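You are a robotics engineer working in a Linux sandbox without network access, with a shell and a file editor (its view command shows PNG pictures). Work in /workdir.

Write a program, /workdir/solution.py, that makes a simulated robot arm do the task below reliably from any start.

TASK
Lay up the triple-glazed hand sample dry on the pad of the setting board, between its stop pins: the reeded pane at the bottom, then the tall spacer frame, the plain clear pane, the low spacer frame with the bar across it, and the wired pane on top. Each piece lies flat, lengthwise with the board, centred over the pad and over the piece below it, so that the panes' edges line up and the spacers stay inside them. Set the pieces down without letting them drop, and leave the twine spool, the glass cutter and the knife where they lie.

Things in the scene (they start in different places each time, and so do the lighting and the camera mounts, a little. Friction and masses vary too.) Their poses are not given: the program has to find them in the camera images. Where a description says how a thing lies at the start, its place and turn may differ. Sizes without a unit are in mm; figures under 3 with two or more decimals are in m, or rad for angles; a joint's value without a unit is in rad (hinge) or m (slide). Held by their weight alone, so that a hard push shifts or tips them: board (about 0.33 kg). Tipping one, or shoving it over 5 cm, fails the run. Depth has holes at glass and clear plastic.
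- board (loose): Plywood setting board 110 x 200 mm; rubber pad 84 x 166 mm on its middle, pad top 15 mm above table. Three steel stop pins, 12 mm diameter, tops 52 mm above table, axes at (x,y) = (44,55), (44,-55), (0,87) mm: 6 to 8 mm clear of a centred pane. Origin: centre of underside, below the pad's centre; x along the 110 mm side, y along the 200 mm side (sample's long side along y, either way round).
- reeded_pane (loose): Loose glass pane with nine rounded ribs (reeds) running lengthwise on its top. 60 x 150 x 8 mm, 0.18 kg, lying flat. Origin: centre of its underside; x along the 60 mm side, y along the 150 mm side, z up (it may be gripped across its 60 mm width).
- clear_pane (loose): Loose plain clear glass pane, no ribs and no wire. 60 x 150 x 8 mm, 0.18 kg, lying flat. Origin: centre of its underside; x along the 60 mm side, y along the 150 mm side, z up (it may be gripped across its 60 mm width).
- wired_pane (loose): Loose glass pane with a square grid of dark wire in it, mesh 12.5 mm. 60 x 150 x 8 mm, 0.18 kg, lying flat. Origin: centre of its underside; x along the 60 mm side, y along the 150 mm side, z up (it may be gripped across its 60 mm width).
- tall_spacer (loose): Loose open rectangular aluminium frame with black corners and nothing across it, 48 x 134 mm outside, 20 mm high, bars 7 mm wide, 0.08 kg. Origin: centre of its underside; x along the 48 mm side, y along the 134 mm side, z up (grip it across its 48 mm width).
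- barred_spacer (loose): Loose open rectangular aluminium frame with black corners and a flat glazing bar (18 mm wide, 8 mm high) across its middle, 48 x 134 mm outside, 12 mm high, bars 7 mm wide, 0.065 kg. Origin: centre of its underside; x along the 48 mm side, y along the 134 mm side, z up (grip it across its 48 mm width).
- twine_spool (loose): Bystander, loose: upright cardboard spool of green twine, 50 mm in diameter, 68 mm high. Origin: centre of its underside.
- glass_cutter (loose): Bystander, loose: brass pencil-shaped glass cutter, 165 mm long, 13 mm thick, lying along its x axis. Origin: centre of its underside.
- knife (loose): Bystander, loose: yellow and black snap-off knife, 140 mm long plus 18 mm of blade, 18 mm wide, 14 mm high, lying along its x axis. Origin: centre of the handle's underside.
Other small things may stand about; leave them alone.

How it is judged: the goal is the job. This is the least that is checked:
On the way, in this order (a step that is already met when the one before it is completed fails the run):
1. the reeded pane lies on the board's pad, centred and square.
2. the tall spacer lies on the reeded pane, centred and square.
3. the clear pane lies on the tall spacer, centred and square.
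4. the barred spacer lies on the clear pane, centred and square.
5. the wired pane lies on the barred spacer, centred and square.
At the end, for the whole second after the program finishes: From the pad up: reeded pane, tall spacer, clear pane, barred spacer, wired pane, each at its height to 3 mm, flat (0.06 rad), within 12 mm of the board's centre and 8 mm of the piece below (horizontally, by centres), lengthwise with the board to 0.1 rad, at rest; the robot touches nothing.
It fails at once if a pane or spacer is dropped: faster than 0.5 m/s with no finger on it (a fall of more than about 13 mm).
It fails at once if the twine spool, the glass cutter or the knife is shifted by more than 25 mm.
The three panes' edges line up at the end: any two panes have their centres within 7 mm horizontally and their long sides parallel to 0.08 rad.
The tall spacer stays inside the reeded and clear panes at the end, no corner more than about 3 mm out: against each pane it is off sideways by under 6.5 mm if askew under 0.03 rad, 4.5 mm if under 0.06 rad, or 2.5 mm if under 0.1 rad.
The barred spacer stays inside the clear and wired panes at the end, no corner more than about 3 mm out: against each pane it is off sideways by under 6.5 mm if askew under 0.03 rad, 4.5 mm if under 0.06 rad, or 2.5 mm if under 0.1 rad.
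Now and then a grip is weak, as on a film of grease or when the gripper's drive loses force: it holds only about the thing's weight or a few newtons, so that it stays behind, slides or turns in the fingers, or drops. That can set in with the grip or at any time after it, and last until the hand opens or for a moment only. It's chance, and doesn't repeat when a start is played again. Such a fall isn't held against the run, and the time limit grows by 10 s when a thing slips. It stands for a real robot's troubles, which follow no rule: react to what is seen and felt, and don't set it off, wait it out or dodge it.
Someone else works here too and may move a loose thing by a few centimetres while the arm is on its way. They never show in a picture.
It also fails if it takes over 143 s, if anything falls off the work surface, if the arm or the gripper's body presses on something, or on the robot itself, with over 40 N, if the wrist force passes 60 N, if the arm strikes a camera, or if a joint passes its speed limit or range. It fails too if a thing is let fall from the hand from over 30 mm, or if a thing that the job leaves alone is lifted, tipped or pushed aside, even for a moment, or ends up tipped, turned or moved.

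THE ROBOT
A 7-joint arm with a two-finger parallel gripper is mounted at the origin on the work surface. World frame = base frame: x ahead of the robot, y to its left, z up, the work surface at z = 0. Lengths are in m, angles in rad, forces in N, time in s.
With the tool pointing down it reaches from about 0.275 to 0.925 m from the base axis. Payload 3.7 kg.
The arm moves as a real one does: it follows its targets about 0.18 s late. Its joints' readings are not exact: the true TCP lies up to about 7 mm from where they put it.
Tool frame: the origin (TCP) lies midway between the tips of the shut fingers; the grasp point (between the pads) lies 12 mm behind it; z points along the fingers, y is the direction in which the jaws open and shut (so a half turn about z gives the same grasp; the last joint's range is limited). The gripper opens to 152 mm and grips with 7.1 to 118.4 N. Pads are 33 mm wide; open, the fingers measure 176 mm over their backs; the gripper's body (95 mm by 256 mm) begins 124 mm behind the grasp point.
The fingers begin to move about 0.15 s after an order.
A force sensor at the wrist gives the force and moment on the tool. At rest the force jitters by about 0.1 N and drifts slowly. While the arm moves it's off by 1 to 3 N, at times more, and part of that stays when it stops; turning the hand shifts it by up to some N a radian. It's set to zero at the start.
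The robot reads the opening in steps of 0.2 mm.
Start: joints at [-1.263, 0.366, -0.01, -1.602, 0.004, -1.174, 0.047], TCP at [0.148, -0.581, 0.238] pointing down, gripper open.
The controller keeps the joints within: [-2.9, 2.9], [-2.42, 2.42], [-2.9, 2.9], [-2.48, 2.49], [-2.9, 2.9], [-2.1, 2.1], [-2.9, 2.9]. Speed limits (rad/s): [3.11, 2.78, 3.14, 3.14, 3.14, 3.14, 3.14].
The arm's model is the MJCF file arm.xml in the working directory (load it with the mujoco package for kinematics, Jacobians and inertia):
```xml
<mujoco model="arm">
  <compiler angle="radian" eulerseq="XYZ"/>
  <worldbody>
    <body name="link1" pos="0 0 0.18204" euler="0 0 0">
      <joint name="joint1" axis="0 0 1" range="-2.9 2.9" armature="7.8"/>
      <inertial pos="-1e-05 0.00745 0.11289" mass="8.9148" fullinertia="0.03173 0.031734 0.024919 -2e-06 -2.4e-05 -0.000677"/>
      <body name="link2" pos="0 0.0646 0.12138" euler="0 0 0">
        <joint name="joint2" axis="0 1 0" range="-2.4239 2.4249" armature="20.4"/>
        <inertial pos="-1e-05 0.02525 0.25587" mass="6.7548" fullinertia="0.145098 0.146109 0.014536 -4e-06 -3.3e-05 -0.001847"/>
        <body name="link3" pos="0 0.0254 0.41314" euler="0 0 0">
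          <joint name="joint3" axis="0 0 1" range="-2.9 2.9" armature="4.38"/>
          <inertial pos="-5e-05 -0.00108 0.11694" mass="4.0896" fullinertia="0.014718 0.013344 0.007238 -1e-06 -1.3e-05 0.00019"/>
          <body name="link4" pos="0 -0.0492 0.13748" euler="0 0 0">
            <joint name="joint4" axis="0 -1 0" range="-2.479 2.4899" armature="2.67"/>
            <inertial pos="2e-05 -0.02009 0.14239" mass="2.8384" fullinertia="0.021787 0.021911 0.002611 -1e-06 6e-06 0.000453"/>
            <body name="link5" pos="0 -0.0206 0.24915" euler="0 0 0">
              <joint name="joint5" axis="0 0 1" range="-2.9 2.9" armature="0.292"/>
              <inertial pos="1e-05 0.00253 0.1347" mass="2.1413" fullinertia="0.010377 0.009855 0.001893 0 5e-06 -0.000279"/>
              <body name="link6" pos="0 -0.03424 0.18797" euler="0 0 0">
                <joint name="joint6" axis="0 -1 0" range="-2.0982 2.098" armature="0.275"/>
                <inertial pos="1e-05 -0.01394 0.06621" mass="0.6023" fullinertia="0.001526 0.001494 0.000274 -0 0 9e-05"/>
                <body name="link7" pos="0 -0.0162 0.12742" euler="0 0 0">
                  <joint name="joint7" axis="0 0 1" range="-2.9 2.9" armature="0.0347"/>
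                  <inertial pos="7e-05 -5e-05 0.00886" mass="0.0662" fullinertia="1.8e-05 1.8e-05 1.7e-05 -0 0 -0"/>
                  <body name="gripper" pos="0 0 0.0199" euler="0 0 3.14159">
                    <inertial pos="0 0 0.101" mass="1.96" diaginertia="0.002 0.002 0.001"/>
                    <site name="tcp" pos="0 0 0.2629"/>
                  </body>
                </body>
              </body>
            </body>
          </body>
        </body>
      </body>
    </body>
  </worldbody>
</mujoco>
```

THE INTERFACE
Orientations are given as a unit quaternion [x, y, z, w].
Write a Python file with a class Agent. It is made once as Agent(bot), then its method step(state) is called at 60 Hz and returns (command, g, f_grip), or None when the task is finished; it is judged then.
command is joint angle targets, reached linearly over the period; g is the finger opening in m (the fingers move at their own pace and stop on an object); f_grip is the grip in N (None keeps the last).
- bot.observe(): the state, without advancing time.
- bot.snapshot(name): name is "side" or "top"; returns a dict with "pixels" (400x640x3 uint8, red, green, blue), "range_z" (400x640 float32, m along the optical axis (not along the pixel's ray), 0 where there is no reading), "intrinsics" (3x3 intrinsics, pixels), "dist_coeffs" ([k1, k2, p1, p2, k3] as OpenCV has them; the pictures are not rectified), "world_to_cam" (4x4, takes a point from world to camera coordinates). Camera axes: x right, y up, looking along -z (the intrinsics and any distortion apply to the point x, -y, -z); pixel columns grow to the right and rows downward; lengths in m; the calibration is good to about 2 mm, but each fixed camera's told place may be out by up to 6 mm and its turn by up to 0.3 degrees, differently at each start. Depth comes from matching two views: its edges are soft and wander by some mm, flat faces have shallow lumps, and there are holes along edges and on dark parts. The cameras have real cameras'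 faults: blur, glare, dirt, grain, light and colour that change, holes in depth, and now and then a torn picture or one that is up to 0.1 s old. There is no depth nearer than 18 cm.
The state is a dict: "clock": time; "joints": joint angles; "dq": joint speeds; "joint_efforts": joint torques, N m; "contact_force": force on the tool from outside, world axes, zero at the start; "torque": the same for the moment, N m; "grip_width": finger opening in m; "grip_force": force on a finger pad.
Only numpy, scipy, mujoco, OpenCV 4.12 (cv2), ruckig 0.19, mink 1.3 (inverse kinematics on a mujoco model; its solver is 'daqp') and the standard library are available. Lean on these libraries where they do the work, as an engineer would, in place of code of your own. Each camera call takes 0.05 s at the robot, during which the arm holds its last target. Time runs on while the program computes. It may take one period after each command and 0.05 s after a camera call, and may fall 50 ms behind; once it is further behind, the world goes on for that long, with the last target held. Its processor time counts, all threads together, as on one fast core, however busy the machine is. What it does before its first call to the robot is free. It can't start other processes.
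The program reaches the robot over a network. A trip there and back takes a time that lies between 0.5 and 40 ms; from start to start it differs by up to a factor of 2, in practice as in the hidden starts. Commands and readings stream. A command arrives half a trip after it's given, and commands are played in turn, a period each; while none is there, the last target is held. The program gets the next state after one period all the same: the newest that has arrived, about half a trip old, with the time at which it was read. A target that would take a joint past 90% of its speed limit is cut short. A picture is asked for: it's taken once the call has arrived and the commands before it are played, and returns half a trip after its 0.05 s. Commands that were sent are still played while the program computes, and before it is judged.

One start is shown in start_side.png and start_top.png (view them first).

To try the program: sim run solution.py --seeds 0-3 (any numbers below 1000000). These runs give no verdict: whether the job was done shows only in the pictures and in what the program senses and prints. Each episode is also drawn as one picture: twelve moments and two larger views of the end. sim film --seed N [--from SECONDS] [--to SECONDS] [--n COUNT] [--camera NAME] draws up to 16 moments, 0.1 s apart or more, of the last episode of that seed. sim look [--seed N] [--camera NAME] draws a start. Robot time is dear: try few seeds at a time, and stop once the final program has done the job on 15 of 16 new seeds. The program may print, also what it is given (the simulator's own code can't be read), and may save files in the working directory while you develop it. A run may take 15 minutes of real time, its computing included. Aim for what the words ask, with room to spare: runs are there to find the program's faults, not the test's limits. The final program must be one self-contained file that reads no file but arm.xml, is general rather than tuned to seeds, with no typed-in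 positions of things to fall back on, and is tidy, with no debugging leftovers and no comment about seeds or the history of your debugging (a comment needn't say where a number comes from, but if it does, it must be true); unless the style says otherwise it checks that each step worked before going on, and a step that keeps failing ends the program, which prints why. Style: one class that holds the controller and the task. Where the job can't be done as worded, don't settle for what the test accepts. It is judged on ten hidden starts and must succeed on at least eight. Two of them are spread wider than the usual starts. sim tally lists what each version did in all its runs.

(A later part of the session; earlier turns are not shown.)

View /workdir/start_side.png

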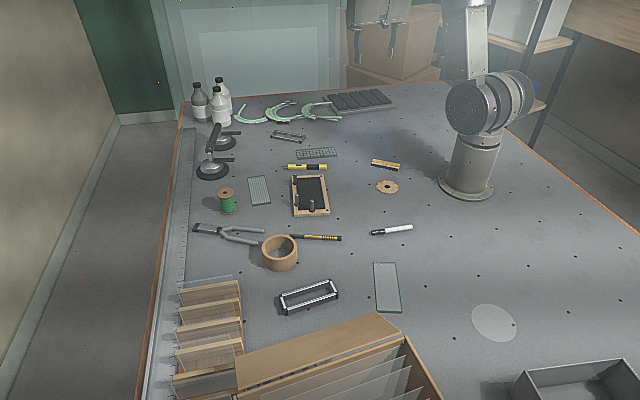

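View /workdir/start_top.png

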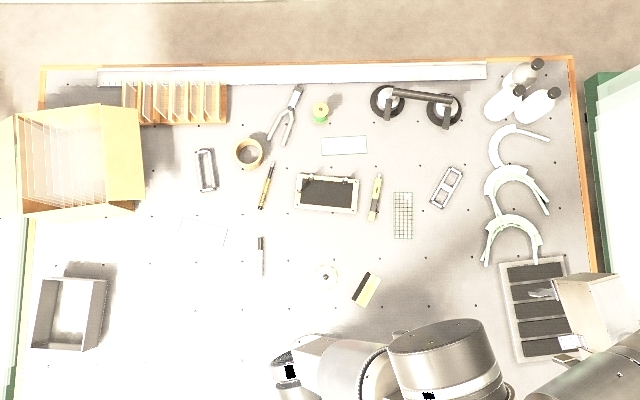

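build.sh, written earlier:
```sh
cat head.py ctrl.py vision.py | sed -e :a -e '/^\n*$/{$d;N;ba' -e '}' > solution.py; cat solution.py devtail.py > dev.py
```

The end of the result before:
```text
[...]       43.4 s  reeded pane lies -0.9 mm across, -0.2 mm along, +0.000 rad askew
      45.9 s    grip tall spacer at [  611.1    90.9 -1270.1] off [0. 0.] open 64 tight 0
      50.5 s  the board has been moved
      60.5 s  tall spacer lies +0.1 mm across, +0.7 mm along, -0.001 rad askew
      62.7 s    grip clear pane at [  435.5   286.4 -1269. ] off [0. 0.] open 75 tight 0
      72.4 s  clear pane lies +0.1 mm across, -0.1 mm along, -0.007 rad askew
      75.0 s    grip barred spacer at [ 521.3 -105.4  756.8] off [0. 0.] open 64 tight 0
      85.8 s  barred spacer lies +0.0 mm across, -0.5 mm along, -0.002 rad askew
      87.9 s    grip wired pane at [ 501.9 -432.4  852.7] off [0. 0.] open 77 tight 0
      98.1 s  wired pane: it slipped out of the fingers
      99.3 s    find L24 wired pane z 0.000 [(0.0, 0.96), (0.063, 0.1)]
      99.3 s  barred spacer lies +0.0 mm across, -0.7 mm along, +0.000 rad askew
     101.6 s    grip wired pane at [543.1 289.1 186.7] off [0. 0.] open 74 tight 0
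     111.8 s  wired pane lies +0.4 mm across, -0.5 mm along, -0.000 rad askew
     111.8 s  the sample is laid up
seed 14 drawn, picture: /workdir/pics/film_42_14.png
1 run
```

```bash
cd /workdir && cat build.sh && wc -l head.py ctrl.py vision.py && cat head.py
```

```bash
cd /workdir && sed -n 1,420p ctrl.py
```

```bash
cd /workdir && sed -n 421,900p ctrl.py
```

```bash
cd /workdir && cat vision.py
```

```bash
cd /workdir && cat stage.py devtail.py ev3.py; sim tally
```

```text
cat head.py ctrl.py vision.py | sed -e :a -e '/^\n*$/{$d;N;ba' -e '}' > solution.py; cat solution.py devtail.py > dev.py
  109 head.py
  659 ctrl.py
  339 vision.py
 1107 total
"""Dry lay-up of a triple-glazed hand sample on a setting board.

Panes are measured by the holes they leave in depth, the spacers and the board by fitting box
models to depth and colour. The two cameras are registered to each other at the start. The arm is
calibrated to them as the job goes on, from touches and from views of the panes in the hand.

A planar pose is (x, y, yaw), yaw being the direction of a thing's short side. A hand pose is
(x, y, z, yaw), pointing down, yaw being the direction of the jaws.
"""
from collections import deque
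from types import SimpleNamespace as Record

import cv2
import mink
import mujoco
import numpy as np
import ruckig
from scipy.optimize import least_squares
from scipy.spatial import cKDTree
from scipy.spatial.transform import Rotation

PERIOD = 1 / 60
ORDER = ("reeded pane", "tall spacer", "clear pane", "barred spacer", "wired pane")
PANES = ORDER[::2]
SPACERS = ORDER[1::2]
SIZE = {name: (0.060, 0.150, 0.008) for name in PANES}
SIZE.update({"tall spacer": (0.048, 0.134, 0.020), "barred spacer": (0.048, 0.134, 0.012),
             "board": (0.110, 0.200, 0.015)})
PINS = ((0.044, 0.055), (0.044, -0.055), (0.0, 0.087))
PIN_TOP = 0.052
LEVEL = dict(zip(ORDER, np.cumsum([SIZE[name][2] for name in ("board",) + ORDER])))
REED_PITCHES = np.linspace(0.0063, 0.0067, 5)
MESH, MESH_HEIGHT = 0.0125, 0.007           # one wire runs along each centre line of the wired pane
FIT_SPREAD = np.array([0.01, 0.01, 0.1])    # how far a fit may stray from its first guess

FINGER = 0.012              # thickness
BODY_HALF = (0.128, 0.033)  # the gripper's body seen from above, without the bracket at its middle
BODY_UNDERSIDE = 0.136      # above the finger tips
GRIP_FORCE = 18.0
TOUCH_SPEED = 0.004         # the arm is stiff and late, so it can only feel its way slowly
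PARK_RADIUS, PARK_BEARING, PARK_HEIGHT = 0.38, 1.22, 0.25
JOINT_FRICTION = np.array([17.0, 36.5, 9.8, 12.1, 4.1, 2.45, 0.78])     # N m
KICK = np.array([0.0065, 0.007, 0, 0.006, 0, 0.0045, 0])     # extra target that takes up that friction
KICK_TIME = 0.22            # it fades as the joint's own integrator takes over
WRIST_RANGE = 2.65
TIME_LIMIT = 143.0
TRIES = 6
GOOD_MATCH = 0.7
PROPPED_HEIGHTS = (0.006, 0.012, 0.019, 0.027, 0.035, 0.045)     # tried for a piece that fell on something
# A piece that lies further than this from centred and square (across, along, askew) is set down again.
TOLERANCE = {name: np.array([0.0022, 0.0027 if name in PANES else 0.0035, 0.022]) for name in ORDER}

# Unknowns of the calibration, by their prior spread: seven joint offsets, an affine correction of
# x, y and z over the bench, and how the held piece lies in the jaws: how far along, how far askew.
PRIOR = np.array([0.003] * 6 + [0.006] + [0.003] * 6 + [0.001, 0.002, 0.002] + [0.05, 0.01])
JOINTS, FIELD, BENCH_HEIGHT, SLIDE, TWIST = slice(0, 7), slice(7, 16), 13, 16, 17

BENCH_CENTRE, BENCH_HALF = (0.52, 0.0, 0.0), (0.32, 0.58)    # the area that is searched


def turn(yaw):
    """Rotation matrix in the plane."""
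    c, s = np.cos(yaw), np.sin(yaw)
    return np.array([[c, -s], [s, c]])


def half_turn(angle):
    """The angle, give or take half turns, that is nearest to zero."""
    return (angle + np.pi / 2) % np.pi - np.pi / 2


def offset(pose, base):
    """A planar pose as seen from another: across, along, askew."""
    return np.r_[(pose[:2] - base[:2]) @ turn(base[2]), half_turn(pose[2] - base[2])]


def grow(mask, rows, cols=None):
    """A mask widened by so many pixels."""
    kernel = np.ones((2 * rows + 1, 2 * (cols or rows) + 1), np.uint8)
    return cv2.dilate(mask.astype(np.uint8), kernel) > 0


def boxes(name):
    """A thing's shape: rows of centre x, centre y, width, length, top, material."""
    w, l, h = SIZE[name]
    if name in PANES:
        return np.array([(0, 0, w, l, h, 0)])
    if name == "board":
        return np.array([(0, 0, w, l, 0.011, 0), (0, 0, 0.084, 0.166, h, 1)]
                        + [(x, y, 0.011, 0.011, PIN_TOP, 2) for x, y in PINS])
    bar = 0.007
    x, y = (w - bar) / 2, (l - bar) / 2
    parts = [(s * x, 0, bar, l - 2 * bar, h, 0) for s in (-1, 1)]
    parts += [(0, s * y, w - 2 * bar, bar, h, 0) for s in (-1, 1)]
    parts += [(s * x, t * y, bar, bar, h, 1) for s in (-1, 1) for t in (-1, 1)]
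    if name == "barred spacer":
        parts.append((0, 0, w - 2 * bar, 0.018, 0.008, 2))
    return np.array(parts)


class Retry(Exception):
    """A step went wrong in a way that another try may put right."""


class Abort(Exception):
    """The job cannot go on."""


class Agent:
```

```text
    """Controller and task. The task is a generator that is advanced once per control period."""

    def __init__(self, bot):
        self.bot = bot
        self.model = mujoco.MjModel.from_xml_path("arm.xml")
        self.data = mujoco.MjData(self.model)
        self.ik = mink.Configuration(self.model)
        self.ik_limits = [mink.ConfigurationLimit(self.model)]
        self.hand_task = mink.FrameTask("tcp", "site", position_cost=1.0, orientation_cost=1.0)
        self.elbow_task = mink.PostureTask(self.model, cost=[0, 0, 0.3, 0, 0, 0, 0])
        self.elbow_task.set_target(np.zeros(7))
        self.errors, self.covariance = np.zeros(len(PRIOR)), np.diag(PRIOR ** 2)
        self.cameras = {}
        self.things = {}        # name: pose and height of the underside
        self.stack = []         # the pieces that lie right
        self.held = None
        self.obstacles = None
        self.reeds_in_doubt = self.stack_in_doubt = False
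        self.tries, self.misses = dict.fromkeys(ORDER, 0), 0
        self.contact_joints = self.contact_height = None
        self.last_alarm = np.zeros(2)
        self.allowed_time = TIME_LIMIT
        self.forces = deque(maxlen=24)
        self.state = bot.observe()
        self.command, self.opening = np.array(self.state["joints"]), 0.1
        self.last_command, self.time_still = self.command, 0.0
        self.lean, self.kick = np.zeros(7), np.zeros(7)
        self.adopt_calibration()
        self.task = self.job()

    def step(self, state):
        self.state = state
        self.forces.append(np.array(state["contact_force"]))
        try:
            next(self.task)
        except StopIteration:
            return None
        except Abort as why:
            self.say(f"giving up: {why}")
            return None
        return self.command + self.friction_kick(), self.opening, GRIP_FORCE

    def friction_kick(self):
        """A joint that reverses sticks until its torque has crossed its friction; this hastens that."""
        change, self.last_command = self.command - self.last_command, self.command
        self.time_still = self.time_still + PERIOD if not change.any() else 0.0
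        if self.time_still > 0.35 and np.abs(self.kick).max() < 0.001:
            self.data.qpos[:] = self.state["joints"]
            mujoco.mj_forward(self.model, self.data)
            self.lean = np.clip((self.state["joint_efforts"] - self.data.qfrc_bias) / JOINT_FRICTION, -1, 1)
        lean = np.clip(self.lean + change / 0.0004, -1, 1)
        self.kick = self.kick * np.exp(-PERIOD / KICK_TIME) + KICK * (lean - self.lean)
        self.lean = lean
        return self.kick

    def say(self, text):
        print(f"{self.state['clock']:6.1f} s  {text}")

    # ------------------------------------------------------------------ the job

    def job(self):
        self.first_survey()
        while len(self.stack) < len(ORDER):
            name = ORDER[len(self.stack)]
            self.tries[name] += 1
            if self.tries[name] > TRIES:
                raise Abort(f"the {name} does not lie right after {TRIES} tries")
            try:
                yield from self.pick(name)
                yield from self.place(name)
                placed = True
            except Retry as why:
                self.say(f"{name}: {why}")
                yield from self.recover(name)
                placed = False
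            yield from self.park(name, placed)
            self.inspect(name, placed)
        self.say("the sample is laid up")

    def first_survey(self):
        """Register the cameras and find everything."""
        for _ in range(TRIES):
            self.cameras = {}
            views = self.look()
            told = [(view.cam.eye, view.cam.R) for view in views]
            self.register(views, told, [])
            self.things = {}
            for name in PANES + ("board",) + SPACERS:
                pose, score = self.locate(views[:1], name, np.array(BENCH_CENTRE), 0.0, BENCH_HALF, 1.5)
                if score < GOOD_MATCH:
                    break
                self.things[name] = self.thing(self.fit_pane(views[:1], pose, 0.0)[0] if name in PANES else pose)
            else:
                break
        else:
            raise Abort(f"cannot find the {name}")
        self.register(views, told, [self.things[name].pose for name in PANES])
        panes = sorted((self.fit_pane(views, self.things[name].pose, 0.0)[0] for name in PANES),
                       key=lambda pose: self.wires(views, pose))
        ribs = [self.ribs(views, pose, 0.0) for pose in panes[:2]]
        reeded = int(np.argmax(ribs))
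        self.reeds_in_doubt = max(ribs) < 15 + 3 * min(ribs)
        for name, pose in zip(PANES, (panes[reeded], panes[1 - reeded], panes[2])):
            self.things[name].pose = pose
        self.update_board(views)
        self.obstacles = self.obstacle_points(views, 0.22)

    def inspect(self, name, placed):
        """With the arm out of the way, see what lies right on the stack, and find what is to be picked next."""
        views = self.look()
        board_before = self.things["board"].pose
        self.update_board(views)
        self.things[name] = self.find(views, name)
        if self.lies_right(name):
            self.stack.append(name)
        elif self.stack_in_doubt and self.things[name].z == 0:
            self.recheck_stack(views)
        board_stayed = np.linalg.norm(self.things["board"].pose[:2] - board_before[:2]) < 0.0015
        if placed and board_stayed and self.things[name].z == LEVEL[name]:
            noise = self.fit_noise(name) * (6 if name == "clear pane" else 2 if name in PANES else 1)
            self.learn_held_pose(self.things[name].pose, self.contact_joints, noise)
        if name in self.stack[:len(ORDER) - 1]:
            following = ORDER[len(self.stack)]
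            self.things[following] = self.find(views, following)
        self.obstacles = self.obstacle_points(views, 0.22)

    def recheck_stack(self, views):
        """After a fall, strike off the list whatever has been knocked out of place."""
        self.stack_in_doubt = False
        while self.stack:
            name = self.stack.pop()
            self.things[name] = self.find(views, name)
            if self.lies_right(name, lenient=True):
                self.stack.append(name)
            if self.things[name].z == LEVEL[name]:
                return

    def lies_right(self, name, lenient=False):
        thing = self.things[name]
        if thing.z != LEVEL[name]:
            return False
        error = offset(thing.pose, self.things["board"].pose)
        self.say(f"{name} lies {error[0] * 1e3:+.1f} mm across, {error[1] * 1e3:+.1f} mm along, "
                 f"{error[2]:+.3f} rad askew")
        hurried = self.allowed_time - self.state["clock"] < 15 * (len(ORDER) - len(self.stack))
        return np.all(np.abs(error) < TOLERANCE[name] * (1.5 if lenient or hurried or self.tries[name] > 3 else 1))

    def pick(self, name):
        thing = self.things[name]
        width, _, height = SIZE[name]
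        grip = self.plan_grip(name, self.obstacles)
        self.opening = grip.opening
        yield from self.travel(grip.pose)
        hover = self.pose[2]
        views = self.look()
        if self.alarm(views, name):
            raise Retry("it has been moved")
        grip = self.plan_grip(name, np.vstack([self.obstacles, self.obstacle_points(views, hover - 0.01)]))
        self.opening = grip.opening
        yield from self.move(self.hand_at(grip.pose, hover))

        flat = thing.z in (0, LEVEL[name])
        tips = thing.z + (0.0018 if name in PANES else 0.4 * height)
        doubt = 2.8 * self.uncertainty()[2]
        if not flat:
            felt = yield from self.lower(thing.z + height + 0.015, max(thing.z - 0.015, 0.002))
            tips = self.pose[2] + 0.0015 * felt
            yield from self.hop(tips)
        elif thing.z == 0 and (grip.tight or doubt > 0.0028):
            felt = yield from self.lower(doubt + 0.001 + 0.014 * grip.tight, -doubt - 0.005)
            if not felt or self.contact_height > doubt + 0.001:
                raise self.miss("the fingers did not find the bench beside it", 0.0)
            self.learn_height(0.0, 0.0003)
            yield from self.hop(tips)
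        elif (yield from self.lower(tips + 0.0005, tips, speed=0.1 if thing.z else 0.2)):
            raise self.miss("the fingers landed on something", 0.002)

        self.opening = width - 0.015
        yield from self.wait(1.5, until=lambda: self.state["grip_force"] > 0.5 * GRIP_FORCE
                             and self.state["grip_width"] < width + 0.003)
        yield from self.wait(0.15)
        if abs(self.state["grip_width"] - width) > (0.003 if flat else 0.009):
            raise self.miss(f"the jaws stopped at {self.state['grip_width'] * 1e3:.1f} mm", 0.004 * (thing.z == 0))
        self.misses = 0
        tips = self.hand(self.state["joints"])[0][2]
        self.held = Record(name=name, lift=tips - thing.z * flat, width=self.state["grip_width"], source=thing,
                           shifted=False)
        self.forget(SLIDE, PRIOR[SLIDE])
        self.forget(TWIST, PRIOR[TWIST] + 0.6 * abs(grip.slide) + 60 * max(self.held.width - width, 0))
        self.learn_held_pose(thing.pose, self.state["joints"], self.fit_noise(name), rows=[1])
        yield from self.move(self.hand_at(None, hover), speed=0.2, push=0.15 if thing.z else 0.6, guarded=False)
        if thing.fell and thing.z > 0 or abs(grip.slide) > 0.03:
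            raise Retry("it is set aside first, to be gripped afresh")

    def miss(self, why, height_doubt):
        """A grip that failed. The next ones feel their way down, and try a little to either side."""
        self.misses += 1
        self.covariance[BENCH_HEIGHT, BENCH_HEIGHT] += height_doubt ** 2
        return Retry(why)

    def place(self, name):
        board = self.things["board"]
        if name in PANES and self.held.source.z == 0:
            yield from self.settle()
            self.measure_held(self.look())
        if self.reeds_in_doubt:
            yield from self.show_reeds()
        calibrating = not self.stack and self.uncertainty(board.pose)[:2].max() > 0.0012
        if calibrating:
            yield from self.travel(board.pose + (0, 0, np.pi / 2))
            self.measure_held(self.look())
        for _ in range(TRIES):
            yield from self.travel(board.pose, for_piece=True)
            views = self.look()
            if calibrating:
                self.measure_held(views)
            if not self.alarm(views, "board"):
                break
            self.say("the board has been moved")
            yield from self.park(name, placed=False)
            self.update_board(self.look())
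        else:
            raise Abort("the board does not stay where it is")
        yield from self.set_down(board.pose, LEVEL[name])

    def set_down(self, pose, z):
        """Lower the held piece until it rests at height z, let go and rise."""
        held, hover = self.held, self.pose[2]
        yield from self.move(self.hand_at(pose, hover, for_piece=True))
        tips, doubt = z + held.lift, 0.001 + 2.5 * self.uncertainty()[2]
        felt = yield from self.lower(tips + doubt, z - doubt, speed=0.1)
        if felt and self.contact_height > tips + doubt + (0.007 if z else 0.02):
            raise Retry(f"it met something {(self.contact_height - tips) * 1e3:.0f} mm too high")
        if felt and not held.shifted and -doubt < self.contact_height - tips < 0.001:
            self.learn_height(tips, 0.0006)
        if felt and self.state["grip_force"] > GRIP_FORCE + 1:
            # The finger tips are down too, and would drag what they stand on as they open.
            yield from self.hop(self.pose[2] + 0.001)
        self.things[held.name] = self.thing(pose.copy(), z)
        yield from self.release()
        yield from self.move(self.hand_at(None, hover), speed=0.25, push=0.8, guarded=False)

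    def release(self):
        self.held, self.opening = None, max(self.opening, self.state["grip_width"] + 0.02)
        yield from self.wait(1.0, until=lambda: self.state["grip_width"] > self.opening - 0.012)

    def set_aside(self):
        """Put the held piece down on a free part of the bench."""
        spots = np.mgrid[0.36:0.66:0.02, -0.36:0.37:0.02].reshape(2, -1).T
        room = cKDTree(self.obstacles[:, :2]).query(spots, k=4)[0][:, -1]
        room[np.hypot(*spots.T) < 0.42] = 0
        spot = spots[np.argmax(np.minimum(room, 0.1) - 0.02 * np.linalg.norm(spots - self.pose[:2], axis=1))]
        pose = np.r_[spot, self.pose[3]]
        yield from self.travel(pose, for_piece=True)
        yield from self.set_down(pose, 0.0)

    def show_reeds(self):
        """Hold the supposed reeded pane end on and close to the side camera; swap the panes if it is plain."""
        eye = self.cameras["side"].eye[:2]
        towards = (eye - BENCH_CENTRE[:2]) / np.linalg.norm(eye - BENCH_CENTRE[:2])
        yield from self.travel(np.r_[BENCH_CENTRE[:2] + 0.25 * towards, np.arctan2(-towards[0], towards[1])])
        views = self.look()
        ribs = self.ribs(views, *self.measure_held(views))
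        self.reeds_in_doubt = False
        if ribs < 20:
            source = self.held.source
            yield from self.travel(source.pose, for_piece=True)
            yield from self.set_down(source.pose, 0.0)
            self.things[PANES[0]], self.things[PANES[1]] = self.things[PANES[1]], self.things[PANES[0]]
            raise Retry("that one was the clear pane, and is back in its place")

    def recover(self, name):
        """After a step has gone wrong, get the hand empty and clear of everything."""
        if self.held is None and self.state["grip_force"] > 0.5 * GRIP_FORCE and self.pose[2] < 0.07:
            yield from self.release()
        yield from self.move(self.hand_at(None, max(self.pose[2], 0.085)), speed=0.15, push=0.6,
                             guarded=False, checked=False)
        if self.held is not None:
            try:
                yield from self.set_aside()
            except Retry as why:
                self.say(f"{name}: {why}")
                if self.held is not None:
                    raise Abort(f"cannot put the {name} down")

    def park(self, name, placed):
        """Take the arm out of both cameras' way, on the side that makes the trips shortest."""
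        following = ORDER[min(ORDER.index(name) + placed, len(ORDER) - 1)]
        side = np.sign(self.pose[1] + self.things[following].pose[1]) or 1
        goal = self.from_polar([PARK_RADIUS, side * PARK_BEARING, PARK_HEIGHT, self.polar(self.pose)[3]])
        yield from self.move(self.hand_at(None, max(self.pose[2], self.safe_height(goal))), guarded=False)
        yield from self.move(goal, guarded=False)
        yield from self.wait(0.1)

    # ------------------------------------------------------------------ keeping track of things

    @staticmethod
    def thing(pose, z=0.0, fell=False):
        """Where a thing lies: its planar pose, the height of its underside, and whether it fell there."""
        return Record(pose=pose, z=z, fell=fell)

    def others(self, name):
        """The things of the same kind, which could be taken for this one."""
        kind = PANES if name in PANES else SPACERS if name in SPACERS else ()
        return [thing for other, thing in self.things.items() if other != name and other in kind]

    def refine(self, views, name, pose, z, z_doubt=0.0002):
        if name in PANES:
            others = [(other.pose, other.z) for other in self.others(name)]
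            pose, covariance = self.fit_pane(views, pose, z, others, z_doubt)
            return self.fit_mesh(views, pose, z) if name == PANES[2] and z == LEVEL[name] else pose, covariance
        covers = []
        if name == "board":
            covers = [(thing.pose, thing.z + SIZE[other][2] - 0.008)
                      for other, thing in self.things.items() if thing.z > 0]
            if self.held is not None:
                covers.append(self.held_pose())
        return self.fit_solid(views, name, pose, z, covers)

    def locate(self, views, name, pose, z, reach, swing):
        """Search around a pose, coarsely and then finely. Returns pose and score."""
        coarse = views if z == LEVEL.get(name) else views[:1]
        pose = self.search(coarse, name, pose, z, reach, np.arange(-swing, swing + 0.01, 0.15))[0]
        flips = (0, np.pi) if name == "board" else (0,)
        return self.search(views, name, pose, z, 0.012, np.add.outer(flips, (-0.06, 0, 0.06)).ravel())

    def update_board(self, views):
        """Measure the board again. What lies on it has moved with it."""
        board = self.things["board"]
        pose = board.pose
        if self.has_moved(views, "board"):
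            pose, score = self.search(views, "board", board.pose, 0.0, 0.08, np.arange(-0.6, 0.61, 0.06))
            if score < 0.5:
                raise Abort("the board is lost")
        pose = self.refine(views, "board", pose, 0.0)[0]
        if np.linalg.norm(pose[:2] - board.pose[:2]) > 0.003:
            for thing in self.things.values():
                if thing.z in LEVEL.values():
                    place = offset(thing.pose, board.pose)
                    thing.pose = np.r_[pose[:2] + turn(pose[2]) @ place[:2], pose[2] + place[2]]
            pose = self.refine(views, "board", pose, 0.0)[0]
        board.pose = pose

    def has_moved(self, views, name):
        thing = self.things[name]
        if thing.z > 0:
            return thing.z == LEVEL[name] and self.has_moved(views, "board")
        if name in PANES:
            bare = [~(view.glass | self.hidden(view, 0.02))[self.pixels_near(view, name, thing.pose, 0.004, -0.005)]
                    for view in views]
            return np.concatenate(bare).sum() > 15
        here = self.search(views, name, thing.pose, 0.0, 0.004, [0])[1]
        return self.search(views, name, thing.pose, 0.0, 0.06, np.arange(-0.45, 0.5, 0.15))[1] > here + 0.03

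    def alarm(self, views, name):
        """Whether a thing that the hand half hides seems to have moved, unless a clear look has just denied it."""
        place = self.things[name].pose[:2]
        if np.linalg.norm(place - self.last_alarm) < 0.003 or not self.has_moved(views, name):
            return False
        self.last_alarm = place
        return True

    def find(self, views, name):
        """Measure a piece. If it is not where it was left, look all over the bench and on top of things."""
        thing = self.things[name]
        z, score = thing.z, 0.0
        if not thing.fell:
            pose, score = self.locate(views, name, thing.pose, z, *((0.06, 0.6) if z == 0 else (0.015, 0.15)))
            if z == LEVEL[name] and score < self.search(views, name, thing.pose, z, 0.001, [0])[1] + 0.015:
                pose = thing.pose
        if score < GOOD_MATCH:
            board = self.things["board"].pose
            options = [(*self.locate(views, name, np.array(BENCH_CENTRE), 0.0, BENCH_HALF, 1.5), 0.0)]
            if name == ORDER[len(self.stack)]:
                options.append((*self.locate(views, name, board, LEVEL[name], 0.02, 0.3), LEVEL[name]))
            pose, score, z = max(options, key=lambda option: option[1])
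            if score < GOOD_MATCH + 0.1:
                options += [(*self.locate(views, name, thing.pose, z, 0.15, 1.5), z) for z in PROPPED_HEIGHTS]
                pose, score, z = max(options, key=lambda option: option[1] - 0.04 * (option[2] in PROPPED_HEIGHTS))
            if score < GOOD_MATCH:
                raise Abort(f"the {name} is lost")
        return self.thing(self.refine(views, name, pose, z)[0], z, thing.fell)

    def obstacle_points(self, views, ceiling):
        """Points seen from above that lie below a ceiling, unless the side camera sees through them."""
        view, side = views
        height = cv2.medianBlur(view.height, 3)
        for name in PANES:
            if self.things[name].z == 0:
                height[self.pixels_near(view, name, self.things[name].pose, 0.008, -0.001)] = 0.008
        index = np.nonzero((height > 0.0055) & ~self.hidden(view, ceiling) & ~grow(view.height > 0.22, 4))
        points = np.c_[self.on_plane(view.cam, index, height[index][:, None]), height[index]]
        points = points[np.all(np.abs(points[:, :2] - BENCH_CENTRE[:2]) < np.add(BENCH_HALF, (0.0, 0.1)), 1)]
        solid = grow(side.glass | (cv2.medianBlur(side.height, 3) > 0.0045), 1)
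        pixels = np.round(self.project(side.cam, points[:, :2], points[:, 2])[:, ::-1]).astype(int)
        return points[solid[tuple(np.clip(pixels, 0, np.subtract(solid.shape, 1)).T)]]

    def plan_grip(self, name, obstacles):
        """Choose the place along a piece and the opening that leave fingers and body the most room."""
        thing = self.things[name]
        width = SIZE[name][0]
        doubt = self.uncertainty(thing.pose)[:2].max()
        wanted = 0.006 + 2.2 * doubt
        x, y = ((obstacles[:, :2] - thing.pose[:2]) @ turn(thing.pose[2])).T
        z = obstacles[:, 2] - thing.z
        foreign = (np.abs(x) > width / 2 + (0.007 if name in PANES else 0.012)) & (z > 0.003)
        options = []
        for slide in (0, 0.012, -0.012, 0.024, -0.024, 0.05, -0.05):
            beside = foreign & (np.abs(y - slide) < 0.022 + doubt)
            gaps = np.array([np.sort(np.r_[side * x[beside & (side * x > 0)], 1, 1, 1])[2] for side in (1, -1)])
            room = np.clip((gaps - width / 2 - FINGER) / 2, 0.003, wanted)
            below = (np.abs(x) < BODY_HALF[0] + 0.005) & (np.abs(y - slide) < BODY_HALF[1] + 0.005)
            clash = max(np.sort(np.r_[z[below], 0, 0, 0])[-3] - BODY_UNDERSIDE + 0.005, 0)
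            cost = 4 * slide ** 2 + max(0.8 * wanted - room.min(), 0) + 3 * clash
            aside = (room[0] - room[1]) / 2 + 0.004 * (0, 0, 1, -1)[self.misses % 4]
            options.append(Record(
                cost=cost, opening=width + room.sum(), slide=slide,
                tight=room.min() < 0.001 + 2.2 * doubt or self.misses > 0,
                pose=np.r_[thing.pose[:2] + turn(thing.pose[2]) @ (aside, slide), thing.pose[2]]))
        return min(options, key=lambda option: option.cost)
```

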